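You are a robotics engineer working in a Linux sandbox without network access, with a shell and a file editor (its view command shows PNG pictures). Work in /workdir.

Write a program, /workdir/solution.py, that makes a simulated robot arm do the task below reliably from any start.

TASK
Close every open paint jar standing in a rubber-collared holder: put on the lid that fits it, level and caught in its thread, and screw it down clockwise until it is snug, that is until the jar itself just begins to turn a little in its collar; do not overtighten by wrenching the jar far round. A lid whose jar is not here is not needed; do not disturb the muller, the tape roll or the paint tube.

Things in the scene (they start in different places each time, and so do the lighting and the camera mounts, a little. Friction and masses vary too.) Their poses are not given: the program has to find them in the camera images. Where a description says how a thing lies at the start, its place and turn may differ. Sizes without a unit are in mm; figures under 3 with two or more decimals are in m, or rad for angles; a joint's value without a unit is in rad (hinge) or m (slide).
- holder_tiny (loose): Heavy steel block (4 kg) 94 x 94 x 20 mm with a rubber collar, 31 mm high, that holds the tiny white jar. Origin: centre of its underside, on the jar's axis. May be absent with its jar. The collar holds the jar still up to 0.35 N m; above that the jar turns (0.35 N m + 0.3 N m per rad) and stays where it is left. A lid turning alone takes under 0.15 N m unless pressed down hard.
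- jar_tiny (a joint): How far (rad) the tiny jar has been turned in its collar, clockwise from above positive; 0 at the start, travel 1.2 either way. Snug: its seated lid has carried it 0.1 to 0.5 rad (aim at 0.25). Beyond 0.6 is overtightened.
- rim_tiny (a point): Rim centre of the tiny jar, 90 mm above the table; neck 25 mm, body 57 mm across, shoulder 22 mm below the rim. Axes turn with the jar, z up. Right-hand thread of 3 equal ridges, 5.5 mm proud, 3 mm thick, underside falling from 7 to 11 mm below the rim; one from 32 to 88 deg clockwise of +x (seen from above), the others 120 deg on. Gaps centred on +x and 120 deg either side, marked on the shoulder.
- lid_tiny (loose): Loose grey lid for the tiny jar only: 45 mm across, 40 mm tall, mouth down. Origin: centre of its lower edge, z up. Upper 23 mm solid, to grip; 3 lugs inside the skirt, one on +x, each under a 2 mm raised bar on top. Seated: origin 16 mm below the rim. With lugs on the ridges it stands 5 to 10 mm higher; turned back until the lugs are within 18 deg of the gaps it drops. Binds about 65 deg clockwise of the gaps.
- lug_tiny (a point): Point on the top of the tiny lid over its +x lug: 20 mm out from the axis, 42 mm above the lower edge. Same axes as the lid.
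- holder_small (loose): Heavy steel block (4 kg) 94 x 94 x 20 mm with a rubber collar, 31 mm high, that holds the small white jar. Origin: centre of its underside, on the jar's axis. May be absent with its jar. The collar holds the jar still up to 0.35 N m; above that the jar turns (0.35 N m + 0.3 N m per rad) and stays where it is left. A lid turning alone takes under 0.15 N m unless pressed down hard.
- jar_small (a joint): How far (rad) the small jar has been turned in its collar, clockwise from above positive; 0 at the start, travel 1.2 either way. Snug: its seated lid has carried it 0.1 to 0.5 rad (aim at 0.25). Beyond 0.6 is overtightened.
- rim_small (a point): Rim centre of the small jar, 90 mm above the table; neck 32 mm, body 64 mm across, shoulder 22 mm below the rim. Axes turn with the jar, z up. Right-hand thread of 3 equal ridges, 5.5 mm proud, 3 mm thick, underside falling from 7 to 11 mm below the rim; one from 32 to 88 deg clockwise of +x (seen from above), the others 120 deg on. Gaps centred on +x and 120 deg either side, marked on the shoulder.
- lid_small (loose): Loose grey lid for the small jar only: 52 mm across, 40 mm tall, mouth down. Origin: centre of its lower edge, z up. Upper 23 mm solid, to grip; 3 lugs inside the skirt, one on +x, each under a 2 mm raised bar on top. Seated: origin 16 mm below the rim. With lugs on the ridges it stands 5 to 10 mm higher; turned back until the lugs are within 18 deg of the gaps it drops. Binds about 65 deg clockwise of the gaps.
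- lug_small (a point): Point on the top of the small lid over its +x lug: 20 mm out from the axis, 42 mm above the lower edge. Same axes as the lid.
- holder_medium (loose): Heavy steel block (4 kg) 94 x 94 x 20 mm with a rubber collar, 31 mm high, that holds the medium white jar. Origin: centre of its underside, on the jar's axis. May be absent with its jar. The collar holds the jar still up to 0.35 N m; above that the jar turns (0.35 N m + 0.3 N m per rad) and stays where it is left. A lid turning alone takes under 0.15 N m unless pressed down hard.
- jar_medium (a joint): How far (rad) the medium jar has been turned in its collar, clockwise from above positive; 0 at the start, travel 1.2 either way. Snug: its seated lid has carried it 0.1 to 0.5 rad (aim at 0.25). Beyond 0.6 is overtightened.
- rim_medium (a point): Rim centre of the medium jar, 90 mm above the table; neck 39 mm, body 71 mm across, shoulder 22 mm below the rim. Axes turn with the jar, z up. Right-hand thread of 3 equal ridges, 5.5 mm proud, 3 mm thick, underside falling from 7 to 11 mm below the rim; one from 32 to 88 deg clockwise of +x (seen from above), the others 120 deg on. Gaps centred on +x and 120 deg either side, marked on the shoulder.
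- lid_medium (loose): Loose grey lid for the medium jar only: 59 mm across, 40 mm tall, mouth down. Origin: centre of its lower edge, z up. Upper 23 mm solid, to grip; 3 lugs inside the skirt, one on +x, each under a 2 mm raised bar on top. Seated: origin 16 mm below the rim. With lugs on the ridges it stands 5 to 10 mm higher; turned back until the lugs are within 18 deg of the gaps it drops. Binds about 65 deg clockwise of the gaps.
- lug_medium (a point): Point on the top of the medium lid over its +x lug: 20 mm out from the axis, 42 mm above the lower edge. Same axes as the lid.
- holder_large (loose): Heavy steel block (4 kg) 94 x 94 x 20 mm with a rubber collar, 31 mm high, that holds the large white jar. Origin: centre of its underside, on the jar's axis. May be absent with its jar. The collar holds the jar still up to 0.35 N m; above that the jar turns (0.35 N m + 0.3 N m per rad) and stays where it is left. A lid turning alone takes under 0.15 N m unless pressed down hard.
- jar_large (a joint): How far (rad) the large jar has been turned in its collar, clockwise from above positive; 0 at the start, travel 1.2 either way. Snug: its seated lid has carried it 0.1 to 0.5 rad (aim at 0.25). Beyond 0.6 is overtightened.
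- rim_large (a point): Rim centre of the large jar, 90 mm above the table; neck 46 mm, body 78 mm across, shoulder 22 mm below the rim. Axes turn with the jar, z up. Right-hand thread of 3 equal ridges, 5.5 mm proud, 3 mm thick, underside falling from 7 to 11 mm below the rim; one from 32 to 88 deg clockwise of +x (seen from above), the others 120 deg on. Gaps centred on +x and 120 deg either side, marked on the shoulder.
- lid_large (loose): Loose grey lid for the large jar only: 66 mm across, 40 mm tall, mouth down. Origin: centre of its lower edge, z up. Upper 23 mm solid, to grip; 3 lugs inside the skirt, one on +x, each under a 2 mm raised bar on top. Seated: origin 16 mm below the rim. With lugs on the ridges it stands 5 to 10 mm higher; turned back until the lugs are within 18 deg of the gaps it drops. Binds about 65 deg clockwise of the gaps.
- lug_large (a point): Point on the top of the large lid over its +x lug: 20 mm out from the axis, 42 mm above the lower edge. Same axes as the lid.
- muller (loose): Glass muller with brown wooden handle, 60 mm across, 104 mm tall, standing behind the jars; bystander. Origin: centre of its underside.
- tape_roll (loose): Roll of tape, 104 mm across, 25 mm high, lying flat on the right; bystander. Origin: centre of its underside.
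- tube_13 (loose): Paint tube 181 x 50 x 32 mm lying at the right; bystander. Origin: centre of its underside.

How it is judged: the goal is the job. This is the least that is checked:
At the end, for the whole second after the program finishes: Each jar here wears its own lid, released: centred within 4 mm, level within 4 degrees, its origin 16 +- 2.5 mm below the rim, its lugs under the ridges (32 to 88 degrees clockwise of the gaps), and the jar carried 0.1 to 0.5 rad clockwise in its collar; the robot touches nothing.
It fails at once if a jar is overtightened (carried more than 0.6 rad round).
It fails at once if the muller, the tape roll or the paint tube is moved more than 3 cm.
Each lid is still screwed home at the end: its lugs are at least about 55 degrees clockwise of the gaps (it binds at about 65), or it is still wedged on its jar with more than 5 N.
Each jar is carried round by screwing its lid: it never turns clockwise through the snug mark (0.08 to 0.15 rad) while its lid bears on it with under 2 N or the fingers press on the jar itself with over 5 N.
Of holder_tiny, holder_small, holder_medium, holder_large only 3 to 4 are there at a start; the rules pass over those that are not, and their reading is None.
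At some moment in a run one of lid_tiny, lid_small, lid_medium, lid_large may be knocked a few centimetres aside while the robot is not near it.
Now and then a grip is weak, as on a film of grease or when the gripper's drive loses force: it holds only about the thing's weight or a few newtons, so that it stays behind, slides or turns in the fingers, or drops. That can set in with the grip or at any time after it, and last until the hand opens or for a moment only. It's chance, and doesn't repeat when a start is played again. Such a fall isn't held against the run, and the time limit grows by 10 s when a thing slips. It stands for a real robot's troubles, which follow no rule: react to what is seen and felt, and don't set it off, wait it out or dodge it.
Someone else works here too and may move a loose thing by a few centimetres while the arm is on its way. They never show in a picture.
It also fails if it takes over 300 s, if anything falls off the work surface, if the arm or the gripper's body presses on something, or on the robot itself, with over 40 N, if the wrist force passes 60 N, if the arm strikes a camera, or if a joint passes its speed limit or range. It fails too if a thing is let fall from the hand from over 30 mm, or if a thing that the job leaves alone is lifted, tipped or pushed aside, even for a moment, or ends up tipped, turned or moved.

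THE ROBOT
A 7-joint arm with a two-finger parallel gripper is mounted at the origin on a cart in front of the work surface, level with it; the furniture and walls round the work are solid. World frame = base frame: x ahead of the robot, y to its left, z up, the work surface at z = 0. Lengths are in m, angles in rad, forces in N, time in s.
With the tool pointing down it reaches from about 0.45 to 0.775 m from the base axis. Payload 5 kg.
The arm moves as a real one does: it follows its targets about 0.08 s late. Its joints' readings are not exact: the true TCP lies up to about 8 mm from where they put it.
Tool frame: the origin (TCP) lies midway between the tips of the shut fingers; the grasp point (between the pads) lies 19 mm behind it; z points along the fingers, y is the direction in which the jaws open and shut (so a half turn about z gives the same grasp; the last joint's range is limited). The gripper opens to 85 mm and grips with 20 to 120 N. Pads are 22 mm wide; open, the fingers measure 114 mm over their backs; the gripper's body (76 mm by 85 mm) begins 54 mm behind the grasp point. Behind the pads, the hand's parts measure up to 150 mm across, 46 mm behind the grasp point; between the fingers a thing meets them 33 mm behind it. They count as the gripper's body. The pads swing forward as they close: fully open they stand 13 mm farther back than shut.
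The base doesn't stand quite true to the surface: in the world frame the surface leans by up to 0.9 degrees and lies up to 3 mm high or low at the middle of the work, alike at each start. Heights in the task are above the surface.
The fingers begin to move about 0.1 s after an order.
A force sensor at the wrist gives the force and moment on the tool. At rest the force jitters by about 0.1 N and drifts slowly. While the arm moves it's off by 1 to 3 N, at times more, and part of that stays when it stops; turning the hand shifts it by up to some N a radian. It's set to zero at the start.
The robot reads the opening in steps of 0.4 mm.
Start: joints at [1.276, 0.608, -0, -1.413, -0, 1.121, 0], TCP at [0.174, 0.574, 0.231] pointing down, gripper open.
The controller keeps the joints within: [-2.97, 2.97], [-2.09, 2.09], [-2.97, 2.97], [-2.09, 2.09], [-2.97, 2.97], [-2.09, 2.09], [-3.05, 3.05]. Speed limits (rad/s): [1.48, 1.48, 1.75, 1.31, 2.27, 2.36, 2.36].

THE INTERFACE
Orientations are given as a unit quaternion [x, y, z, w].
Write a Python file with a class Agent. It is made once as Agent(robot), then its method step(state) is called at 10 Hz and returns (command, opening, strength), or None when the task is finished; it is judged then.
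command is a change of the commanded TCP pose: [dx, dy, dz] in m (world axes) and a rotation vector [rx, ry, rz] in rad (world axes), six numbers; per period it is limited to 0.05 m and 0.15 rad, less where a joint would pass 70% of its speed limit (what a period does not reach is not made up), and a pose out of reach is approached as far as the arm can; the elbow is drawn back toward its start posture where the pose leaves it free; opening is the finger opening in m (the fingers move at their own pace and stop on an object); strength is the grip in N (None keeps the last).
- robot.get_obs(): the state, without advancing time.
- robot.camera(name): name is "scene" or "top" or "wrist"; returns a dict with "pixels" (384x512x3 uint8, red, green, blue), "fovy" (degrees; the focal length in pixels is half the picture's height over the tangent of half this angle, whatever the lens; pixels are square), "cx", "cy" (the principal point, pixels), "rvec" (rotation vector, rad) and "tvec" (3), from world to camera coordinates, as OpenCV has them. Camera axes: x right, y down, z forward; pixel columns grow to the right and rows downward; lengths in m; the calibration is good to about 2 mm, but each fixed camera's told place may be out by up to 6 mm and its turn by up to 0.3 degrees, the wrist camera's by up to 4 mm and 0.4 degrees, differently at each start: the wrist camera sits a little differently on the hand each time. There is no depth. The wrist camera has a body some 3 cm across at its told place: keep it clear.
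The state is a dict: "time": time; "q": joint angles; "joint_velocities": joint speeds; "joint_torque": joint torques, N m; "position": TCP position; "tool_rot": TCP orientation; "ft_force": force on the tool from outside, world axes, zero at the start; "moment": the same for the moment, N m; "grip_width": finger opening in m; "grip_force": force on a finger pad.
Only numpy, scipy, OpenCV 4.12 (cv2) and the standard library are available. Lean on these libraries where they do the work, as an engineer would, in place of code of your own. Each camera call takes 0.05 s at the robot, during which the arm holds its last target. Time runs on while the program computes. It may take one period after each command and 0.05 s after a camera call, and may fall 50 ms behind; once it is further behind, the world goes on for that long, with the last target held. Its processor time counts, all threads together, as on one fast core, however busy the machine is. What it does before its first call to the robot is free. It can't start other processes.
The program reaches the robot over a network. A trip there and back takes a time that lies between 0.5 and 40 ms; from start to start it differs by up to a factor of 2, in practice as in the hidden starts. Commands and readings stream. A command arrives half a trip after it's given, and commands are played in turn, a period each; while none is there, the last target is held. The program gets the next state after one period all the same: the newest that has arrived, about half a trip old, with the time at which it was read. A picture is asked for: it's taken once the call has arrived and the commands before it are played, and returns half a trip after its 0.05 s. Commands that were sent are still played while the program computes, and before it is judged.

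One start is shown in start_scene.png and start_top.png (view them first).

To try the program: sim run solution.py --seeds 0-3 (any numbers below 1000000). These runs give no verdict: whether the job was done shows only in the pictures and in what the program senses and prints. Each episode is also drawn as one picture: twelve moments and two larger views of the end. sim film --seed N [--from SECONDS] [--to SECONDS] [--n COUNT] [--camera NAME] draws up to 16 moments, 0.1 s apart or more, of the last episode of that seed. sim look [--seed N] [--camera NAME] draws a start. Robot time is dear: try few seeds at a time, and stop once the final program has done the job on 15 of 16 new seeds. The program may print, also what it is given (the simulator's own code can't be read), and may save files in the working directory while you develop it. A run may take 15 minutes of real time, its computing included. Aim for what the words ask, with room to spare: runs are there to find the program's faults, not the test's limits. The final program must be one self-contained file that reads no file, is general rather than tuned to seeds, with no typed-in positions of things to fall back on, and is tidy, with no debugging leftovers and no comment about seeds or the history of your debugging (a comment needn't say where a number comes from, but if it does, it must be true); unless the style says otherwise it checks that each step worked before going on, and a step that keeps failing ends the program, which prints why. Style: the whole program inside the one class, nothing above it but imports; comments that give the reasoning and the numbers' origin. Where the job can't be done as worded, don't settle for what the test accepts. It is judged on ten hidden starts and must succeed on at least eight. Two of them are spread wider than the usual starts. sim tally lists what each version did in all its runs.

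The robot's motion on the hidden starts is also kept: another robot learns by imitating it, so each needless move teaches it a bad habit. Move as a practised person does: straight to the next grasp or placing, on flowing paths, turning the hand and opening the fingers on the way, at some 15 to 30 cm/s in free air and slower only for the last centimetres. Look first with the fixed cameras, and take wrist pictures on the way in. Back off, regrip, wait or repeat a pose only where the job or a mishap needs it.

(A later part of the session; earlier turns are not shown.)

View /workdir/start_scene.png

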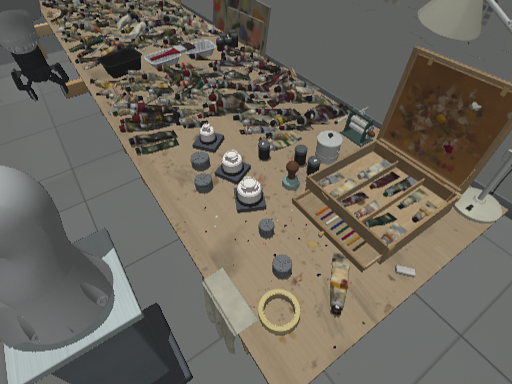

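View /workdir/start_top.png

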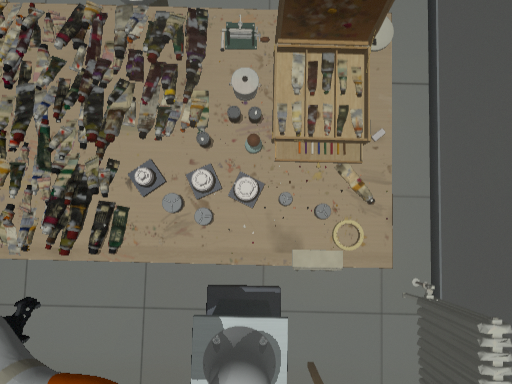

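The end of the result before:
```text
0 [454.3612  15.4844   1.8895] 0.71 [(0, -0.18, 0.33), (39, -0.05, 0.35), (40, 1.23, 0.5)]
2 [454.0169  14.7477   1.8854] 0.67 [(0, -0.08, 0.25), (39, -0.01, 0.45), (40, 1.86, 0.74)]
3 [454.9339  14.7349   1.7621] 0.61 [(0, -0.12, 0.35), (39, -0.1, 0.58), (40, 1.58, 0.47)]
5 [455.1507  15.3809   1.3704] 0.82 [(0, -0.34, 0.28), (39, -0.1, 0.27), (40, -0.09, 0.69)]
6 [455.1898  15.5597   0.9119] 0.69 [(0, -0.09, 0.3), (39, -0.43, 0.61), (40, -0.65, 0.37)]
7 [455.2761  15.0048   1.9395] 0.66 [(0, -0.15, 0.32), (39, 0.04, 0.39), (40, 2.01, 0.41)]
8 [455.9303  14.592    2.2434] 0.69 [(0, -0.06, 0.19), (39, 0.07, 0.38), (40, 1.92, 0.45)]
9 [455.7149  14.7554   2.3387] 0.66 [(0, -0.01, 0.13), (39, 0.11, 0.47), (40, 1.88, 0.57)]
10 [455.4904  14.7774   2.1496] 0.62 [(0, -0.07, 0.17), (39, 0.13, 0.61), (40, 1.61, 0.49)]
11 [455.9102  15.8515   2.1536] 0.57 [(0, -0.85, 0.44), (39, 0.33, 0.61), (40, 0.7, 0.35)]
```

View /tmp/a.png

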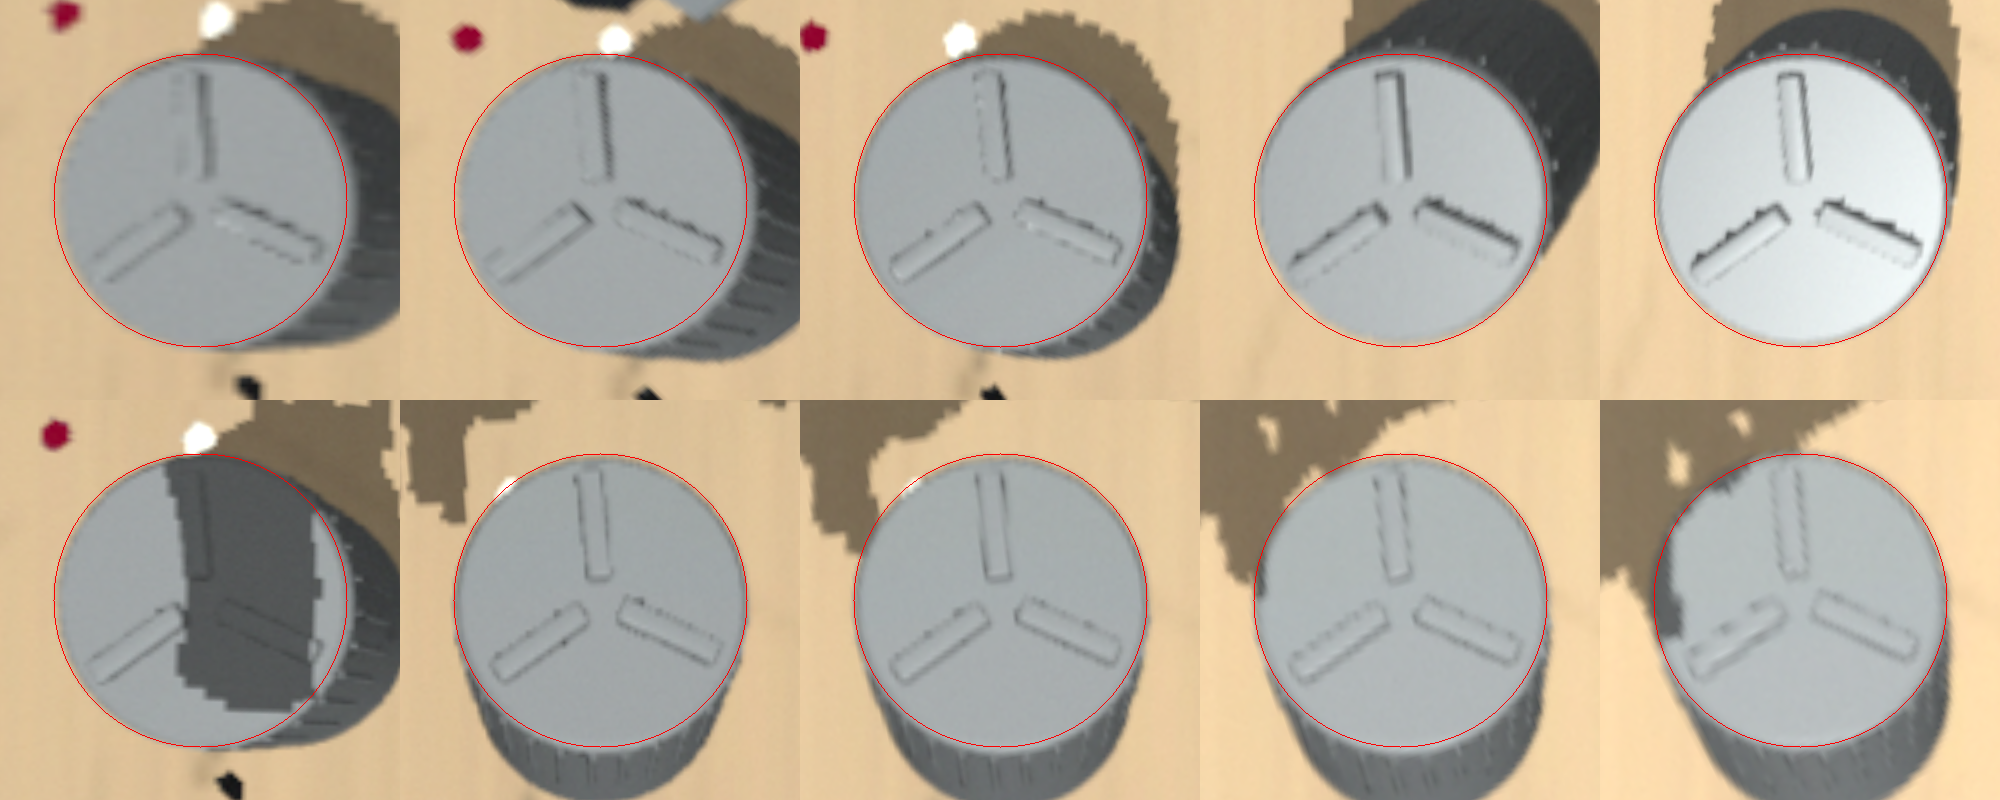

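```bash
cd /workdir; cat > solution.py <<'E'
import itertools
from types import SimpleNamespace

import cv2
import numpy as np
from scipy.optimize import linear_sum_assignment
from scipy.spatial.transform import Rotation


class Agent:
    """Screws the matching lid onto every open paint jar.

    The fixed cameras find the jars and lids and tell their sizes. The wrist camera, set true
    against the finger pads, measures each lid and jar on the way in; the last picture shows the
    held lid and its jar together, so the arm's own error drops out. Seating and tightening go by
    the wrist sensor. The job is a generator that yields one command per period.

    Units are m, rad, N and s. A hand pose is [x, y, z, yaw, lean]: fingers down, the tool's x axis
    turned by yaw, and the hand leaned about the jaw axis. Clockwise is falling yaw.
    """

    class Stuck(Exception):
        """A step keeps failing: the program ends and says why."""

    # Sizes from the task, by size index.
    NAMES = ("tiny", "small", "medium", "large")
    LID_R = np.array([45, 52, 59, 66]) / 2000
    BODY_R = np.array([57, 64, 71, 78]) / 2000
    NECK_R = np.array([25, 32, 39, 46]) / 2000
    LID_H, RIM_H, SEAT = 0.040, 0.090, 0.016
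    BLOCK_HALF, BLOCK_H, COLLAR_H, SHOULDER_H = 0.047, 0.020, 0.031, 0.068
    PITCH = 2 * np.pi / 3  # lugs and gaps repeat every 120 degrees
    BIND = np.radians(65)
    COLLAR_HOLD, COLLAR_RATE, SNUG = 0.35, 0.3, 0.25

    # Measured in wrist pictures: the collar's wall, the height at which the jar's side ends, that
    # at which the lid's side ends, and how far out a holder's light tick lies, on the jar's -x.
    COLLAR_WALL, JAR_SIDE_H, LID_SIDE_H, TICK_R = 0.0045, 0.062, 0.0384, 0.0455

    PERIOD = 0.1
    FAST, NEAR, TURN_RATE = 0.28, 0.10, 1.3  # free air, last centimetres, hand turn
    JOINT_RATES = 0.62 * np.array([1.48, 1.48, 1.31, 2.36, 2.36])  # joints 1 2 4 6 7; clipped at 70 %
    SMOOTHING = np.array([1, 2, 2, 1]) / 6  # rounds corners, starts and stops over 0.4 s
    CLEAR_H = 0.134  # a closed jar, the tallest thing in the work area, stands 116 mm
    TIP_H = 0.014  # fingertips above the lid's lower edge: the pads then span its solid part
    JAW_PLAY = 0.018  # opening beyond a lid's diameter
    GRIP = 60  # at friction 0.5 this turns the tiny lid with 1.3 N m, three times the need
    PRESS = 4.0  # holds a lid seated, and stands clear of the force sensor's error
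    TRIES = 5

    UP = np.array([0.0, 0.0, 1.0])
    # Sorts of edge: grey thing against the wooden table, brighter inside, darker inside, any.
    OUTLINE, BRIGHT, DARK, ANY = range(4)
    # The overhead map covers the arm's reach on the table, at about one camera pixel a cell.
    CELL = 0.003
    MAP_X, MAP_Y = np.arange(0.30, 0.86, CELL), np.arange(-0.60, 0.60, CELL)

    def __init__(self, robot):
        self.robot = robot
        self.job = self.run()
        self.state = None
        self.opening = 0.085
        self.jars, self.lids = {}, {}  # by size; a lid is listed while it lies on the table
        self.held = None  # the lid in the hand, in the hand's level frame

    def step(self, state):
        self.state = state
        try:
            return next(self.job, None)
        except self.Stuck as reason:
            print(f"Stopped: {reason}")
            return None

    # ------------------------------------------------------------------ the job

    def run(self):
        self.take_up_pose()
        self.survey()
        self.calibrate_wrist()
        for size in self.best_order():
            yield from self.close_jar(self.jars[size])
        yield from self.glide(self.at(z=max(self.aim[2], self.CLEAR_H)), self.FAST)
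        yield from self.settle()
        print(f"Closed {len(self.jars)} jars.")

    def best_order(self):
        """The order of jars with the shortest way through the air."""
        def length(order):
            stops = [self.aim[:3]] + [things[size].pos for size in order for things in (self.lids, self.jars)]
            return np.linalg.norm(np.diff(stops, axis=0), axis=1).sum()
        return min(itertools.permutations(self.jars), key=length)

    def close_jar(self, jar):
        for _ in range(self.TRIES):
            if not (yield from self.pick(jar.size)):
                continue
            if not (yield from self.carry(jar)):
                continue
            if (yield from self.seat(jar)):
                yield from self.tighten(jar)
                yield from self.let_go()
                yield from self.glide(self.at(z=self.CLEAR_H), self.FAST)
                self.inspect(jar)
                jar.closed = True
                return
        raise self.Stuck(f"the {self.NAMES[jar.size]} lid would not go onto its jar in {self.TRIES} tries")

    def pick(self, size):
        lid = self.lids[size]
        self.opening = min(0.085, 2 * self.LID_R[size] + self.JAW_PLAY)
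        goal = self.grasp_pose(lid)
        yield from self.travel(goal + [0, 0, 0.11, 0, 0], 0)
        for height in (0.065, 0.04):
            seen = self.locate(self.look(), lid)
            if not seen:
                raise self.Stuck("lid lost")
            goal = self.grasp_pose(lid, keep_yaw=True)
            yield from self.glide(goal + [0, 0, height, 0, 0], self.FAST * 0.7)
        yield from self.glide(goal, self.NEAR)
        yield from self.settle()
        yield from self.grip()
        if abs(self.state["grip_width"] - 2 * self.LID_R[size]) > 0.004:
            raise self.Stuck("no lid")
        hand = self.pose()
        self.held = self.thing("raised lid", size, [0, 0, lid.pos[2] - hand[2]])
        self.held.angle = lid.angle - hand[3]
        self.source = self.lids.pop(size)
        return True

    def carry(self, jar):
        yield from self.travel(self.over_jar(jar, 0.044), -self.held.pos[2])
        for height in (0.022, 0.008):
            view = self.look()
            if not self.measure_held(view):
                raise self.Stuck("dropped")
            if not self.locate(view, jar):
                raise self.Stuck("jar lost")
            yield from self.glide(self.over_jar(jar, height), self.NEAR)
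            if height > 0.01:
                yield from self.wait(1)
        return True

    def seat(self, jar):
        yield from self.glide(self.over_jar(jar, 0.0), 0.04)
        self.tare()
        yield from self.wait(2)
        while self.force()[2] < self.PRESS and self.depth(jar) < self.SEAT + 0.004:
            yield self.comply(0, -0.0018)
        self.note("contact", self.depth(jar), self.force(), self.moment())
        for _ in range(3):
            yield self.comply(0)
        self.note("seated", self.depth(jar), self.force(), self.moment())
        if self.depth(jar) < 0.013:
            raise self.Stuck("not seated")
        return True

    def tighten(self, jar):
        start = self.aim[3]
        knee = None
        while start - self.aim[3] < 1.8:
            torque = self.moment()[2]
            if torque > 0.35 and knee is None:
                knee = self.pose()[3]
            if knee is not None and knee - self.aim[3] > 0.25:
                break
            yield self.comply(-0.08 if start - self.aim[3] < 0.8 else -0.03)
        for _ in range(3):
            yield self.comply(0)
        self.note("tight", start - self.aim[3], self.depth(jar), self.force(), self.moment())

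    def inspect(self, jar):
        view = self.look()
        lid = self.thing("raised lid", jar.size, jar.pos + self.UP * (self.RIM_H - self.SEAT))
        lid = self.fit(view, self.search(view, lid, 0.006), 0.004, 0.01)
        view.screens.append((*lid.pos[:2], self.LID_R[jar.size] + 0.002, lid.pos[2], lid.pos[2] + self.LID_H))
        base = self.fit(view, jar, 0.004, 0.006)
        self.note("inspect", lid.pos - base.pos, lid.quality, base.quality, np.degrees((self.gap_angle(jar) - self.bar_angle(view, lid)[0]) % self.PITCH))

    def note(self, *a):
        pass

    # ------------------------------------------------------------------ hand and sensor

    def grip(self):
        """Shut the fingers and wait until they have stopped."""
        self.opening = 0.0
        yield from self.wait(3)
        for _ in range(20):
            width = self.state["grip_width"]
            yield from self.wait(1)
            if width - self.state["grip_width"] < 0.0005:
                break

    def let_go(self):
        self.opening = min(0.085, 2 * self.LID_R[self.held.size] + self.JAW_PLAY)
        self.held = None
        for _ in range(20):
            yield from self.wait(1)
            if self.state["grip_width"] > self.opening - self.JAW_PLAY + 0.005:
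                return
        raise self.Stuck("the fingers do not open")

    def tare(self):
        self.zero = np.r_[self.state["ft_force"], self.state["moment"]]

    def force(self):
        return self.state["ft_force"] - self.zero[:3]

    def moment(self):
        return self.state["moment"] - self.zero[3:]

    def depth(self, jar):
        """How far the held lid's lower edge is below the jar's rim."""
        return jar.pos[2] + self.RIM_H - self.state["position"][2] - self.held.pos[2]

    def comply(self, turn, sink=None):
        """One period of turning about the lid's axis, giving way sideways and keeping the press."""
        force = self.force()
        sideways = force[:2] * max(0, 1 - 1.5 / (np.hypot(*force[:2]) + 1e-9))
        give = np.clip(3e-5 * np.r_[sideways, force[2] - self.PRESS], -0.001, 0.001)
        if sink is not None:
            give[2] = sink
        swing = (self.spin(self.aim[3]) - self.spin(self.aim[3] + turn)) @ self.held.pos
        change = np.r_[give + swing, turn, 0]
        self.aim = self.aim + change
        self.recent = self.recent + change
        return self.command()

    # ------------------------------------------------------------------ motion

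    @staticmethod
    def spin(angle):
        return Rotation.from_euler("z", angle).as_matrix()

    @staticmethod
    def wrap(angle, period=2 * np.pi):
        return (angle + period / 2) % period - period / 2

    @staticmethod
    def attitude(pose):
        return Rotation.from_euler("ZYX", [pose[3], pose[4], np.pi])

    def as_pose(self, position, rot):
        yaw = np.arctan2(rot[1, 0], rot[0, 0])
        outward = np.arctan2(position[1], position[0])
        return np.r_[position, outward + self.wrap(yaw - outward), -np.arcsin(rot[2, 0])]

    def pose(self):
        return self.as_pose(self.state["position"], Rotation.from_quat(self.state["tool_rot"]).as_matrix())

    def take_up_pose(self):
        """With the arm at rest, take its reading as the commanded pose."""
        self.aim = self.pose()
        self.recent = np.tile(self.aim, (len(self.SMOOTHING), 1))
        self.sent = self.aim[:3], Rotation.from_quat(self.state["tool_rot"])

    def at(self, z):
        return np.r_[self.aim[:2], z, self.aim[3:]]

    def command(self):
        self.recent = np.vstack([self.recent[1:], self.aim])
        pose = self.SMOOTHING @ self.recent
        (position, attitude), self.sent = self.sent, (pose[:3], self.attitude(pose))
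        return np.r_[pose[:3] - position, (self.sent[1] * attitude.inv()).as_rotvec()], self.opening, self.GRIP

    def wait(self, periods):
        for _ in range(periods):
            yield self.command()

    def settle(self):
        yield from self.wait(len(self.SMOOTHING) - 1)

    @staticmethod
    def joint_angles(poses):
        """Joints 1, 2, 4, 6 and 7 with the elbow upright. The links (0.36, 0.42, 0.40 and 0.30 m
        from wrist to TCP) are a KUKA iiwa 14's; they reproduce the start pose in the task."""
        out, up = np.hypot(poses[:, 0], poses[:, 1]), poses[:, 2] + 0.30 - 0.36
        elbow = np.arccos(np.clip((out ** 2 + up ** 2 - 0.42 ** 2 - 0.40 ** 2) / (2 * 0.42 * 0.40), -1, 1))
        shoulder = np.arctan2(out, up) - np.arctan2(0.40 * np.sin(elbow), 0.42 + 0.40 * np.cos(elbow))
        base = np.arctan2(poses[:, 1], poses[:, 0])
        return np.c_[base, shoulder, elbow, shoulder + elbow, base - poses[:, 3]]

    def glide(self, goal, speed, via=()):
        """Move the aim along straight legs, slowly enough that no command is clipped. It does
        not stop at the end: the smoothing carries it on into the next move."""
        corners = [self.aim, *via, goal]
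        path = np.vstack([self.aim] + [np.linspace(a, b, 13)[1:] for a, b in zip(corners, corners[1:])])
        legs = np.diff(path, axis=0)
        needs = np.c_[np.linalg.norm(legs[:, :3], axis=1) / speed, abs(legs[:, 3:]) / self.TURN_RATE,
                      abs(np.diff(self.joint_angles(path), axis=0)) / self.JOINT_RATES]
        times = np.r_[0, np.cumsum(needs.max(1) + 1e-9)]
        for time in np.linspace(0, times[-1], int(np.ceil(times[-1] / self.PERIOD - 0.05)) + 1)[1:]:
            self.aim = np.array([np.interp(time, times, column) for column in path.T])
            yield self.command()
        self.aim = np.array(goal)

    def travel(self, goal, hang):
        """Go straight to goal in plan, climbing and sinking on the way, turning all along, and at
        full height wherever a jar (and so the muller behind it) is near. hang is how far the load
        reaches below the TCP."""
        start = self.aim
        lift = self.at(max(start[2], self.LID_H + 0.025 + hang))
        shares = np.linspace(0, 1, 41)
        line = lift + shares[:, None] * (goal - lift)
        near = np.any([np.hypot(*(line[:, :2] - jar.pos[:2]).T) < 0.13 for jar in self.jars.values()], 0)
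        via = [lift]
        if near.any():
            via += [np.r_[p[:2], max(p[2], self.CLEAR_H + hang), p[3:]] for p in line[near][[0, -1]]]
        way = np.cumsum(np.linalg.norm(np.diff([lift, *via, goal], axis=0)[:, :3], axis=1)) + 1e-9
        for corner, share in zip(via[1:], way[1:] / way[-1]):
            corner[3:] = start[3:] + share * (goal[3:] - start[3:])
        yield from self.glide(goal, self.FAST, via)

    # ------------------------------------------------------------------ where to put the hand

    def tips_back(self, width):
        """The pads swing on an arc, 13 mm back when fully open."""
        return 0.013 * (width / 0.085) ** 2.2

    def grasp_pose(self, lid, keep_yaw=False):
        """Over the lid, with the least turn of the hand that keeps it clear of the neighbours."""
        outward = np.arctan2(lid.pos[1], lid.pos[0])
        yaws = np.r_[self.aim[3], outward + np.radians(np.arange(-120, 121, 5))]
        cost = (yaws - self.aim[3]) ** 2 + (0 if keep_yaw else 0.5) * (yaws - outward) ** 2
        jaw = self.ring(yaws + np.pi / 2)[:, None]
        half = self.opening / 2
        fingers = lid.pos + jaw * np.array([[-1], [1]]) * (half + 0.006)
        knuckles = lid.pos + jaw * np.array([[-1], [1]]) * (half + 0.016)
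        gaps = [self.clutter_gap(fingers) - 0.014]
        for other in self.lids.values():
            if other is not lid:
                gaps.append(np.linalg.norm((fingers - other.pos)[..., :2], axis=-1) - self.LID_R[other.size] - 0.014)
        for jar in self.jars.values():
            beyond = np.maximum(abs((fingers - jar.pos) @ jar.rot)[..., :2] - self.BLOCK_HALF, 0)
            gaps.append(np.linalg.norm(beyond, axis=-1) - 0.014)
            gaps.append(np.linalg.norm((knuckles - jar.pos)[..., :2], axis=-1) - self.BODY_R[jar.size] - 0.022)
        cost += (np.maximum(0, (0.006 if keep_yaw else 0.016) - np.array(gaps)) ** 2).sum((0, 2)) / 0.006 ** 2
        height = lid.pos[2] + self.TIP_H + self.tips_back(2 * self.LID_R[lid.size]) * -1
        return np.r_[lid.pos[:2], height, yaws[cost.argmin()], 0]

    def over_jar(self, jar, height):
        """The held lid on the jar's axis, its edge height above the rim, its lugs over the gaps."""
        yaws = self.gap_angle(jar) - self.held.angle
        yaws = self.aim[3] + self.wrap(yaws - self.aim[3], self.PITCH) + self.PITCH * np.arange(-2, 3)
        # Joint 7 needs room for 1.9 rad of screwing and for 1.5 rad of turning back.
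        joint = np.arctan2(jar.pos[1], jar.pos[0]) - yaws
        yaw = yaws[np.argmin(abs(yaws - self.aim[3]) + 20 * np.maximum(0, abs(joint + 0.2) - 1.15))]
        rim = jar.pos + jar.rot[:, 2] * (self.RIM_H - 0.005) + self.UP * 0.005
        return np.r_[rim + self.UP * height - self.spin(yaw) @ self.held.pos, yaw, self.aim[4]]

    # ------------------------------------------------------------------ first look

    def survey(self):
        top, side = (self.unpack(self.robot.camera(name), 0.7) for name in ("top", "scene"))
        self.jars = self.sort_by_size(top, side, "jar", self.jar_spots(top))
        if not self.jars:
            raise self.Stuck("no open jar is to be seen")
        for jar in self.jars.values():
            jar.closed = False
            # A fixed camera shows the tick a pixel or two wide, about 0.2 lighter than the block.
            jar.ticks = self.tick_votes(top, jar, 0.2) + self.tick_votes(side, jar.from_side, 0.2)
        self.lids = self.sort_by_size(top, side, "lid", self.lid_spots(top))
        for size in self.jars.keys() - self.lids.keys():
            raise self.Stuck(f"the {self.NAMES[size]} jar's lid is not to be seen")
        self.map_clutter(top)

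    def table_map(self, view, height):
        """The picture redrawn on a level plane: world points, lightness, warmth."""
        grid = np.stack(np.meshgrid(self.MAP_X, self.MAP_Y, [height], indexing="ij"), -1)[:, :, 0]
        return grid, *self.tones(self.sample(view.rgb, self.project(view, grid)))

    def peaks(self, score, grid, count, floor):
        """The best local maxima about within the arm's reach, as (score, place)."""
        reach = np.hypot(grid[..., 0], grid[..., 1])
        top = (score == cv2.dilate(score, np.ones((15, 15)))) & (score > floor) & (reach > 0.36) & (reach < 0.82)
        return sorted(zip(score[top], grid[top] * [1, 1, 0]), key=lambda peak: -peak[0])[:count]

    def jar_spots(self, view):
        """White discs in a dark surround."""
        grid, light, warm = self.table_map(view, self.JAR_SIDE_H)
        distance = np.hypot(*np.mgrid[-17:18, -17:18]) * self.CELL
        disc, surround = distance < 0.028, abs(distance - 0.045) < 0.005
        score = (cv2.filter2D(light - 2 * abs(warm), -1, disc / disc.sum())
                 - cv2.filter2D(light + 2 * warm, -1, surround / surround.sum()))
        return self.peaks(np.minimum(score, 0.5 + 0.01 * score), grid, 6, 0.1)

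    def lid_spots(self, view):
        """Circles of a lid's size that are greyer inside than outside, however slightly."""
        grid, _, warm = self.table_map(view, self.LID_H)
        slopes = np.array(np.gradient(cv2.GaussianBlur(warm, (0, 0), 0.8)))
        slopes /= np.hypot(*slopes) + 0.008
        offsets = np.mgrid[-14:15, -14:15] * self.CELL
        distance = np.hypot(*offsets) + 1e-9
        score = 0
        for radius in self.LID_R:
            band = np.exp(-0.5 * ((distance - radius - 0.001) / 0.002) ** 2)
            votes = [cv2.filter2D(s, -1, o / distance * band / band.sum()) for s, o in zip(slopes, offsets)]
            score = np.maximum(score, sum(votes))
        for jar in self.jars.values():
            score *= np.linalg.norm((grid - jar.pos)[..., :2], axis=-1) > self.BLOCK_HALF + self.LID_R[0] - 0.005
        return self.peaks(score, grid, 7, 0.5)

    def sort_by_size(self, top, side, kind, spots):
        """Fit every size to every spot in both cameras, and deal each size out at most once."""
        def all_sizes(view, guess, span):
            rough = self.search(view, guess, span)
            return [self.fit(view, self.thing(kind, size, rough.pos, rough.rot), 0.001, 0.001, (2, 1.5))
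                    for size in range(4)]

        rows, merit = [], []
        for score, place in spots:
            row = all_sizes(top, self.thing(kind, 1, place), 0.008)
            best = max(row, key=lambda fit: fit.quality)
            if best.quality > 0.45:
                for fit, other in zip(row, all_sizes(side, best, 0.012)):
                    fit.from_side = other
                rows.append(row)
                merit.append([fit.quality + fit.from_side.quality + 2 * score for fit in row])
        self.note("merit", np.reshape(merit, (-1, 4)))
        pairs = zip(*linear_sum_assignment(np.reshape(merit, (-1, 4)), maximize=True))
        return {int(size): rows[i][size] for i, size in pairs}

    def map_clutter(self, view):
        """Distance to whatever else is not the table's colour: tape, tube, muller and the rest."""
        grid, _, warm = self.table_map(view, 0.02)
        blue_less = self.sample(view.rgb, self.project(view, grid))
        green = (blue_less[..., 1] - blue_less[..., 0]) / blue_less.sum(-1)
        odd = (abs(warm - np.median(warm)) > 0.07) | (abs(green - np.median(green)) > 0.025)
        for things, radius in ((self.jars, 0.085), (self.lids, 0.045)):
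            for thing in things.values():
                odd &= np.linalg.norm((grid - thing.pos)[..., :2], axis=-1) > radius
        odd = cv2.morphologyEx(odd.astype(np.uint8), cv2.MORPH_OPEN, np.ones((3, 3)))  # drop paint specks
        self.clutter = cv2.distanceTransform(1 - odd, cv2.DIST_L2, 5) * self.CELL

    def clutter_gap(self, points):
        return self.sample(self.clutter, (points[..., 1::-1] - [self.MAP_Y[0], self.MAP_X[0]]) / self.CELL)

    # ------------------------------------------------------------------ wrist camera

    def calibrate_wrist(self):
        """Find where the camera really sits on the hand from the edges of the wide-open pads."""
        view = self.unpack(self.robot.camera("wrist"), 1.2)
        tool = Rotation.from_quat(self.state["tool_rot"]).as_matrix()
        view.eye, view.rot = tool.T @ (view.eye - self.state["position"]), tool.T @ view.rot
        self.told_eye, self.told_rot = view.eye, view.rot
        # Ends (mm, tool frame), outward direction and sort of each edge of the pad on +y: the
        # steel's tip and two long sides, the rubber's tip and far side. Width and gap are the
        # task's; the rest was fitted to wrist pictures.
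        pad = [((11, 45, -17), (11, 48.5, -17), (1, 0, 0), self.ANY),
               ((11, 44, -22), (11, 44, -49), (0, -1, 0), self.BRIGHT),
               ((11, 49, -32), (11, 49, -49), (0, 1, 0), self.BRIGHT),
               ((-6, 42.5, -13), (7, 42.5, -13), (0, -1, 0), self.DARK),
               ((-10.9, 42.5, -23), (-10.9, 42.5, -46), (0, -1, 0), self.DARK)]
        points, normals, sorts = [], [], []
        for mirror, (first, last, outward, sort) in itertools.product(([1, 1, 1], [1, -1, 1]), pad):
            line = np.linspace(first, last, 8) * mirror / 1000
            normal = self.normals(view, line, line[-1] - line[0])
            away = self.project(view, line + np.multiply(outward, mirror) / 1000) - self.project(view, line)
            points.append(line)
            normals.append(normal * np.sign((normal * away).sum()))
            sorts += [sort] * 8
        points, normals, sorts = np.vstack(points), np.vstack(normals), np.array(sorts)
        steps = np.arange(-0.007, 0.0071, 0.001)
        shifts = np.stack(np.meshgrid(steps, steps, steps[::2]), -1).reshape(-1, 3)
        view.eye = view.eye - shifts[self.edge_scores(view, points[:, None] + shifts, normals[:, None], sorts).argmax()]
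        for reach in (2.5, 2):
            change, quality = self.solve(view, points, normals, sorts, reach, view.eye, np.zeros(6),
                                         np.repeat([0.004, 1e-6], 3))
            view.eye = view.eye - change[:3]
        self.note("calib", view.eye - self.told_eye, quality)
        if quality < 0.5:
            raise self.Stuck("the wrist camera does not show the finger pads")
        self.true_eye = view.eye

    def look(self):
        """A wrist picture, with the hand's pose at that moment and upright cylinders standing
        for whatever hides part of it."""
        view = self.unpack(self.robot.camera("wrist"), 2.0)
        tool = view.rot @ self.told_rot.T
        tcp = view.eye - tool @ self.told_eye
        view.eye, view.hand = tcp + tool @ self.true_eye, self.as_pose(tcp, tool)
        width = self.state["grip_width"]
        tips = self.tips_back(width)
        parts = [(0, 0.044, 0.070)]
        for side in (-1, 1):
            parts += [(side * (width / 2 + 0.008), 0.015, tips), (side * (width / 2 + 0.014), 0.020, tips + 0.036)]
        for y, radius, back in parts:
            centre = tcp + tool @ [0, y, -back]
            view.screens.append((*centre[:2], radius, centre[2], tcp[2] + 0.12))
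        return view

    def locate(self, view, thing):
        """Update a jar or a lying lid from a wrist picture. It may have been moved some centimetres."""
        own = view.screens
        view.screens = own + [(*jar.pos[:2], self.BODY_R[jar.size] + 0.004, 0, self.RIM_H + 0.02)
                              for jar in self.jars.values() if jar is not thing]
        best = None
        for span in (0.014, 0.06):
            found = self.fit(view, self.search(view, self.search(view, thing, span), 0.006), 0.005, 0.004)
            self.note("locate", thing.kind, span, found.pos, found.rot[:2, 2], found.quality, found.seen)
            if found.quality > 0.5 and abs(found.pos[2]) < 0.018:
                best = found
                break
        if best:
            thing.pos, thing.rot = best.pos, best.rot
            if thing.kind == "jar":
                thing.ticks += 3 * self.tick_votes(view, thing, 0.5)
                self.note("ticks", thing.ticks)
            else:
                thing.angle, margin = self.bar_angle(view, thing)
                self.note("bars", np.degrees(thing.angle), margin)
        view.screens = own
        return best is not None

    def measure_held(self, view):
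        """Where the lid sits in the hand. It then counts as hiding what is behind it."""
        level = self.spin(view.hand[3])
        guess = self.thing("raised lid", self.held.size, view.hand[:3] + level @ self.held.pos)
        lid = self.fit(view, guess, 0.004, 0.002)
        angle, margin = self.bar_angle(view, lid)
        offset = (lid.pos - view.hand[:3]) @ level
        self.note("held", offset, lid.quality, lid.seen, np.degrees(self.wrap(angle - view.hand[3] - self.held.angle, self.PITCH)), margin)
        if lid.quality < 0.35:
            return False
        self.held.pos = offset
        view.screens.append((*lid.pos[:2], self.LID_R[lid.size] + 0.002, lid.pos[2] - 0.002, lid.pos[2] + self.LID_H))
        return True

    def bar_angle(self, view, lid):
        """The lugs' direction, from the faint lines along both sides of the three 5 mm bars, and
        by how much it beats every other direction."""
        out = self.ring(np.radians(np.arange(0, 360, 2)))[:, None]
        spokes = lid.pos + lid.rot[:, 2] * (self.LID_H + 0.001) + out * np.linspace(0.007, self.LID_R[lid.size] - 0.005, 10)[:, None]
        offsets = np.outer([-1, 1], np.linspace(0.0014, 0.0038, 5)).reshape(-1, 1)
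        points = spokes[:, :, None] + np.cross(self.UP, out)[:, :, None] * offsets
        light = self.tones(self.sample(view.rgb, self.project(view, points.reshape(180, -1, 3))))[0]
        # The cap and the logarithm keep a shadow's hard edge from outvoting the bars.
        lines = np.log(0.02 + np.minimum(np.ptp(light.reshape(180, 10, 2, 5), axis=3), 0.25)).mean(2)
        clear = self.visible(view, spokes.reshape(-1, 3)).reshape(180, 10)
        score = ((lines - np.median(lines)) * clear).reshape(3, 60, 10).mean((0, 2))
        score = score + np.roll(score, 1) + np.roll(score, -1)
        best = score.argmax()
        return np.radians(2 * best), (score[best] - np.roll(score, -best)[10:51].max()) / 3

    def tick_votes(self, view, jar, contrast):
        """For each quarter turn of the square holder, the evidence that its tick lies there."""
        votes = np.zeros(4)
        eye = (view.eye - jar.pos) @ jar.rot
        for k, side in enumerate(-self.ring(np.arange(4) * np.pi / 2)):
            along = np.array([[0], [-0.001], [0.001], [-0.008], [0.008]])  # three on the tick, two beside
            local = side * self.TICK_R + np.cross(self.UP, side) * along + self.UP * self.BLOCK_H
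            points = local @ jar.rot.T + jar.pos
            if self.visible(view, points).all() and not self.hidden(local, eye, self.jar_solids(jar.size)).any():
                light = self.tones(self.sample(view.rgb, self.project(view, points)[None]))[0][0]
                votes[k] = np.clip(light[:3].mean() - light[3:].max(), 0, 1.5 * contrast) - 0.4 * contrast
        return votes

    def gap_angle(self, jar):
        return np.arctan2(jar.rot[1, 0], jar.rot[0, 0]) + jar.ticks.argmax() * np.pi / 2

    # ------------------------------------------------------------------ fitting shapes to edges

    @staticmethod
    def thing(kind, size, pos, rot=None):
        return SimpleNamespace(kind=kind, size=size, pos=np.array(pos, float),
                               rot=np.eye(3) if rot is None else rot, quality=0.0, seen=0)

    @staticmethod
    def unpack(shot, blur):
        """blur (pixels) is about half the 2 mm step of the coarse search."""
        rot = Rotation.from_rotvec(np.ravel(shot["rvec"])).as_matrix().T
        return SimpleNamespace(
            rgb=shot["pixels"].astype(np.float32), rot=rot, eye=-rot @ np.ravel(shot["tvec"]),
            focal=len(shot["pixels"]) / 2 / np.tan(np.radians(shot["fovy"] / 2)),
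            centre=np.array([shot["cx"], shot["cy"]]), blur=blur, slopes=None, screens=[])

    @staticmethod
    def project(view, points):
        local = (points - view.eye) @ view.rot
        return view.focal * local[..., :2] / local[..., 2:] + view.centre

    @staticmethod
    def sample(image, pixels):
        return cv2.remap(image, pixels.astype(np.float32), None, cv2.INTER_LINEAR, borderMode=cv2.BORDER_REPLICATE)

    @staticmethod
    def tones(rgb):
        """Log lightness, and warmth: red against blue, which a shadow hardly changes."""
        red, green, blue = rgb[..., 0], rgb[..., 1], rgb[..., 2]
        return np.log((red + green + blue) / 3 + 8), (red - blue) / (red + blue + 16)

    @staticmethod
    def ring(angles):
        return np.stack([np.cos(angles), np.sin(angles), np.zeros_like(angles)], -1)

    @staticmethod
    def hidden(points, eye, cylinders):
        """Which points lie behind one of the upright cylinders (x, y, radius, foot, top)."""
        behind = np.zeros(len(points), bool)
        ray = eye - points
        for x, y, radius, foot, top in cylinders:
            enter, leave = (np.clip((z - points[:, 2]) / ray[:, 2], 0, 1) for z in (foot, top))
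            to_axis = [x, y] - points[:, :2]
            nearest = np.clip((to_axis * ray[:, :2]).sum(1) / (ray[:, :2] ** 2).sum(1), enter, leave)
            behind |= (leave > enter) & (np.hypot(*(to_axis - nearest[:, None] * ray[:, :2]).T) < radius)
        return behind

    def visible(self, view, points):
        pixels = self.project(view, points)
        framed = ((pixels > 4) & (pixels < np.array(view.rgb.shape[1::-1]) - 5)).all(1)
        return framed & ~self.hidden(points, view.eye, view.screens)

    def normals(self, view, points, tangents):
        along = self.project(view, points + 1e-4 * tangents) - self.project(view, points)
        return along[..., ::-1] * [-1, 1] / np.linalg.norm(along, axis=-1, keepdims=True)

    def jar_solids(self, size):
        """Body, collar and threaded neck, as cylinders in the holder's frame."""
        return [(0, 0, self.BODY_R[size] + 0.001, 0, self.SHOULDER_H - 0.002),
                (0, 0, self.BODY_R[size] + self.COLLAR_WALL, 0, self.COLLAR_H),
                (0, 0, self.NECK_R[size] + 0.006, self.RIM_H - 0.012, self.RIM_H - 0.002)]

    def edges(self, view, thing, with_block=True):
        """The thing's edges in sight: world points, outward normals in the picture, and sorts."""
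        eye = (view.eye - thing.pos) @ thing.rot
        out = self.ring(np.radians(np.arange(0, 360, 6)))
        facing = out @ eye  # exceeds the radius where a cylinder's side faces the camera
        parts = []

        def add(points, outward, sort, keep):
            parts.append((points[keep], np.cross(self.UP, outward[keep]), np.full(keep.sum(), sort)))

        if thing.kind == "jar":
            radius, solids = self.BODY_R[thing.size], self.jar_solids(thing.size)
            add(out * (radius + self.COLLAR_WALL) + self.UP * self.BLOCK_H, out, self.DARK, facing > radius + 0.005)
            add(out * radius + self.UP * self.COLLAR_H, out, self.BRIGHT, facing > radius)
            brim = out * radius + self.UP * self.JAR_SIDE_H
            add(brim, out, self.BRIGHT, (abs(facing - radius) > 0.015) & ~self.hidden(brim, eye, solids[2:]))
            along = np.linspace(-0.042, 0.042, 15)[:, None]
            for side in self.ring(np.arange(4 * with_block) * np.pi / 2):
                foot = side * self.BLOCK_HALF + along * np.cross(self.UP, side)
                top = foot + self.UP * self.BLOCK_H
                outline = foot if side @ eye > self.BLOCK_HALF else top
                outward = np.tile(side, (len(along), 1))
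                add(outline, outward, self.OUTLINE, ~self.hidden(outline, eye, solids))
                add(top, outward, self.BRIGHT, np.full(len(top), side @ eye > 0.35 * eye[2]))
        else:
            radius = self.LID_R[thing.size]
            outline = self.OUTLINE if thing.kind == "lid" else self.ANY
            brim = out * radius + self.UP * self.LID_SIDE_H
            add(brim, out, outline, facing < radius)
            add(brim, out, self.BRIGHT, facing > radius + 0.015)
            add(out * radius, out, outline, facing >= radius)
        points, tangents, sorts = (np.concatenate(column) for column in zip(*parts))
        points, tangents = points @ thing.rot.T + thing.pos, tangents @ thing.rot.T
        keep = self.visible(view, points)
        return points[keep], self.normals(view, points, tangents)[keep], sorts[keep]

    @staticmethod
    def contrast(sorts, lighter, warmer):
        """How well an outward step in lightness and warmth suits each sort of edge."""
        weights = np.float32([[0, 0.2, 5, 0], [-1, 0, 0, 0], [1, 0, 0, 0], [0, 1, 0, 3]])[sorts].T[..., None]
        return weights[0] * lighter + weights[1] * abs(lighter) + weights[2] * warmer + weights[3] * abs(warmer)

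    def edge_scores(self, view, points, normals, sorts):
        """Mean edge strength for many placings at once; points is [edge point, placing, 3]."""
        if view.slopes is None:
            tones = cv2.GaussianBlur(cv2.merge(self.tones(view.rgb)), (0, 0), view.blur)
            view.slopes = cv2.merge([cv2.Sobel(tones, -1, *order, scale=0.3 * view.blur) for order in ((1, 0), (0, 1))])
        slopes, normals = self.sample(view.slopes, self.project(view, points)), normals.astype(np.float32)
        across = slopes[..., :2] * normals[..., :1] + slopes[..., 2:] * normals[..., 1:]
        return np.clip(self.contrast(sorts, across[..., 0], across[..., 1]), -0.2, 0.6).mean(0)

    def search(self, view, thing, span):
        """Coarse placing: the best shift within span, and for a jar the best turn of its block."""
        pos, rot = thing.pos, thing.rot
        points, normals, sorts = (column[::2] for column in self.edges(view, thing, with_block=False))
        if len(points) < 8:
            return thing
        steps = np.arange(-span, span + 0.001, 0.002)
        shifts = np.stack(np.meshgrid(steps, steps, [0.0]), -1).reshape(-1, 3)
        pos = pos + shifts[self.edge_scores(view, points[:, None] + shifts, normals[:, None], sorts).argmax()]
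        if thing.kind == "jar":
            turns = np.radians(np.arange(-45, 45, 3))
            outward = self.ring(np.arctan2(rot[1, 0], rot[0, 0]) + turns + np.repeat(np.arange(4), 6)[:, None] * np.pi / 2)
            tangents = np.cross(self.UP, outward)
            along = np.tile([-0.042, -0.034, -0.026, 0.026, 0.034, 0.042], 4)[:, None, None]
            far = (outward @ (view.eye - pos) < self.BLOCK_HALF)[..., None]
            points = pos + outward * self.BLOCK_HALF + tangents * along + far * self.UP * self.BLOCK_H
            scores = self.edge_scores(view, points, self.normals(view, points, tangents), np.full(24, self.OUTLINE))
            rot = self.spin(turns[scores.argmax()]) @ rot
        return self.thing(thing.kind, thing.size, pos, rot)

    def find_edges(self, view, pixels, normals, sorts, reach):
        """Along each normal, the offset (pixels) of the best edge within reach, and if there is one."""
        offsets = np.arange(-reach - 2, reach + 2.1, 0.5)
        strips = self.sample(view.rgb, pixels[:, None] + offsets[:, None] * normals[:, None])
        steps = self.contrast(sorts, *(tone[:, 6:-2] - tone[:, 2:-6] for tone in self.tones(strips)))
        best = (np.minimum(steps, 0.5 + 0.1 * steps) * np.exp(-0.5 * (offsets[4:-4] / reach) ** 2)).argmax(1)
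        # The fraction of a pixel comes from the raw colours, which mix linearly across an edge.
        rows = np.arange(len(pixels))
        around = strips[rows[:, None], best[:, None] + np.arange(9)]
        change = np.einsum("nkc,nc->nk", np.diff(around, axis=1), around[:, -1] - around[:, 0])
        weights = np.maximum(change, 0) ** 2 + 1e-9
        return offsets[best + 4] + weights @ np.arange(-1.75, 2, 0.5) / weights.sum(1), steps[rows, best] > 0.1

    def solve(self, view, points, normals, sorts, reach, pivot, prior, sigma):
        """One robust Gauss-Newton step: the shift and turn about pivot that lay the points on the
        picture's edges, and the share of them that then lie within about half a pixel."""
        offsets, found = self.find_edges(view, self.project(view, points), normals, sorts, reach)
        local = (points - view.eye) @ view.rot
        by_shift = np.c_[normals, -(normals * local[:, :2]).sum(1) / local[:, 2]] * view.focal / local[:, 2:] @ view.rot.T
        jacobian = np.c_[by_shift, np.cross(points - pivot, by_shift)]
        change = np.zeros(6)
        for scale in np.geomspace(reach, max(0.6, reach / 4), 5):
            weighted = jacobian.T * found / (1 + ((offsets - jacobian @ change) / scale) ** 2) ** 2
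            change = np.linalg.solve(weighted @ jacobian + np.diag(sigma ** -2), weighted @ offsets + prior / sigma ** 2)
        return change, np.mean(found * np.exp(-0.5 * ((offsets - jacobian @ change) / 0.6) ** 2))

    def fit(self, view, guess, sigma_height, sigma_tilt, reaches=(5, 3, 2)):
        """Fine placing, held softly to the guess's height and to upright."""
        thing = self.thing(guess.kind, guess.size, guess.pos, guess.rot)
        sigma = np.array([0.02, 0.02, sigma_height, sigma_tilt, sigma_tilt, 0.2 if thing.kind == "jar" else 1e-6])
        for reach in reaches:
            points, normals, sorts = self.edges(view, thing)
            thing.seen = len(points)
            if len(points) < 25:
                thing.quality = 0.0
                break
            prior = np.r_[0, 0, guess.pos[2] - thing.pos[2], np.cross(thing.rot[:, 2], self.UP)]
            change, thing.quality = self.solve(view, points, normals, sorts, reach, thing.pos, prior, sigma)
            thing.pos, thing.rot = thing.pos + change[:3], Rotation.from_rotvec(change[3:]).as_matrix() @ thing.rot
        return thing
E
cat > dev/wrap.py <<'E'

import pickle as _pk, zlib as _z, time as _t, traceback as _tb
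np.set_printoptions(precision=4,suppress=True,linewidth=200)
_Base=Agent
class _R:
    def __init__(s,r,a): s.r=r;s.a=a
    def camera(s,n):
        c=s.r.camera(n); s.a._pics.append((n,c,s.a.state)); return c
    def get_obs(s): return s.r.get_obs()
class Agent(_Base):
    def __init__(s,robot):
        s._pics=[];s._log=[];s._notes=[];s._slow=[]
        super().__init__(_R(robot,s))
    def note(s,*a):
        s._notes.append('%.1f p%d '%(s.state['time'],len(s._pics)-1)+' '.join('%.4f'%x if isinstance(x,(float,np.floating)) else str(x) for x in a))
    def step(s,st):
        t=_t.process_time()
        try: out=super().step(st)
        except Exception: print(_tb.format_exc()); out=None
        s._log.append((st,s.aim.copy(),s.sent[0].copy(),s.opening,_t.process_time()-t))
        if out is None or len(s._log)%50==0 or np.linalg.norm(st['ft_force'])>35:
            k='%08x'%_z.crc32(s._pics[0][1]['rvec'].__repr__().encode())
            if out is None or len(s._log)==50: print('LOG',k)
            if out is None: _pk.dump((s._log,s._pics,s._notes),open(f'/workdir/dev/logs/{k}.pkl','wb'))
            else: _pk.dump((s._log[-60:],[],s._notes),open(f'/workdir/dev/logs/{k}.pkl','wb'))
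            open(f'/workdir/dev/logs/{k}.txt','w').write('\n'.join(s._notes)+'\n')
        return out
E
mkdir -p dev/logs; cat > dev/go.sh <<'E'
#!/bin/bash
cd /workdir; cat solution.py dev/wrap.py $2 > dev/run.py; sim run dev/run.py --seeds $1 | tee dev/last.txt
awk '/^seed .*:/{s=$2;sub(":","",s)} /LOG/{print s,$2}' dev/last.txt | sort -u | while read s k; do mv dev/logs/$k.pkl dev/logs/s$s.pkl; mv dev/logs/$k.txt dev/logs/s$s.txt; done
E
chmod +x dev/go.sh; cat > dev/t_s.py <<'E'
from common import *
import sys,time; sys.path.insert(0,'/workdir')
from solution import Agent
ims=[]
for s,p in first().items():
    class Rb:
        def camera(_,n): return p[n]
    a=Agent(Rb());a.state=p['st'];N=[];a.note=lambda *x:N.append(x)
    a.take_up_pose();t=time.process_time();a.survey();a.calibrate_wrist()
    print(s,'%.2f'%(time.process_time()-t),list(a.jars),N[0][1].max(1).round(2),np.sort(N[1][1].max(1)).round(2),N[2][1]*1e3,'%.2f'%N[2][2])
    ims.append(np.dstack([np.clip(a.clutter[::-1,::-1]*8000,0,255).astype(np.uint8)]*3))
tile(ims,4)
E
cd dev; OMP_NUM_THREADS=1 python3 t_s.py
```

View /tmp/a.png

```text
0 0.85 [3, 2, 1, 0] [2.52 2.58 2.58 2.5 ] [2.6  3.09 3.17 3.24 3.33] [ 2.089  -3.1457  2.0123] 0.80
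1 0.56 [2, 1, 0] [2.61 2.64 2.43] [2.75 3.28 3.35 3.36 3.5 ] [1.5991 0.8638 1.4902] 0.82
2 0.62 [3, 2, 1, 0] [2.48 2.49 2.48 2.31] [2.55 3.16 3.17 3.28 3.44] [ 3.2413 -2.2214  1.0297] 0.86
3 0.63 [2, 3, 0] [2.63 2.52 2.57] [2.03 2.6  3.22 3.27 3.35 3.36] [-0.2529 -1.9249  2.5267] 0.92
4 0.76 [3, 2, 1, 0] [2.62 2.67 2.59 2.45] [2.68 3.24 3.45 3.47 3.5 ] [-0.6129 -1.8797 -2.3247] 0.83
5 0.62 [2, 1, 0] [2.65 2.6  2.35] [2.53 3.37 3.37 3.37 3.43] [-2.4039 -2.6799 -0.9186] 0.90
6 0.76 [2, 3, 1, 0] [2.43 2.32 2.25 2.17] [2.14 2.64 3.35 3.42 3.44 3.45] [ 0.0058 -3.0306  3.9184] 0.89
7 0.61 [2, 1, 0] [2.63 2.66 2.51] [2.73 3.43 3.47 3.5  3.52] [-0.0433 -0.6832  2.1783] 0.92
8 0.61 [3, 2, 1, 0] [2.63 2.71 2.62 2.32] [2.68 3.26 3.32 3.38 3.39] [ 1.1246 -0.2493  1.5815] 0.86
9 0.58 [3, 1, 0] [2.53 2.65 2.4 ] [2.22 2.71 3.23 3.26 3.29 3.32] [ 0.1351 -3.3535  1.9383] 0.90
10 0.58 [2, 1, 3] [2.61 2.65 2.39] [1.95 2.68 3.26 3.28 3.31 3.47] [ 2.5209  0.6478 -0.9901] 0.83
11 0.63 [3, 1, 2, 0] [2.52 2.61 2.47 2.44] [2.82 3.28 3.3  3.37 3.42] [ 3.3415 -2.7774  0.3113] 0.87
12 0.64 [3, 2, 1, 0] [2.66 2.66 2.7  2.48] [2.79 3.38 3.44 3.45 3.5 ] [-1.2034 -1.4865  3.3122] 0.91
13 0.86 [3, 1, 0] [2.59 2.58 2.47] [2.62 3.27 3.34 3.34 3.37] [ 0.2108 -3.6834  2.6761] 0.93
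14 0.59 [3, 1, 0] [2.55 2.68 2.7 ] [2.58 3.36 3.41 3.44 3.51] [ 1.8782 -2.7427  1.5226] 0.89
15 0.62 [3, 2, 1, 0] [2.26 2.1  2.18 1.99] [2.68 3.22 3.23 3.42 3.45] [-0.6475  1.7999  3.2848] 0.91
16 0.56 [3, 2, 0] [2.53 2.61 2.41] [2.73 3.33 3.33 3.46 3.51] [ 2.11   -1.0419  3.3325] 0.91
17 0.65 [3, 2, 0] [2.37 2.38 2.29] [2.54 3.27 3.29 3.34 3.35] [-2.156  -0.9785  3.5528] 0.89
18 0.66 [3, 2, 1, 0] [2.6  2.6  2.69 2.62] [2.08 2.65 3.23 3.27 3.31 3.39] [ 2.3747 -2.2957  3.7002] 0.92
19 0.64 [3, 2, 1] [2.49 2.53 2.42] [2.79 3.18 3.29 3.42 3.45] [1.3572 0.3782 0.8752] 0.91
```

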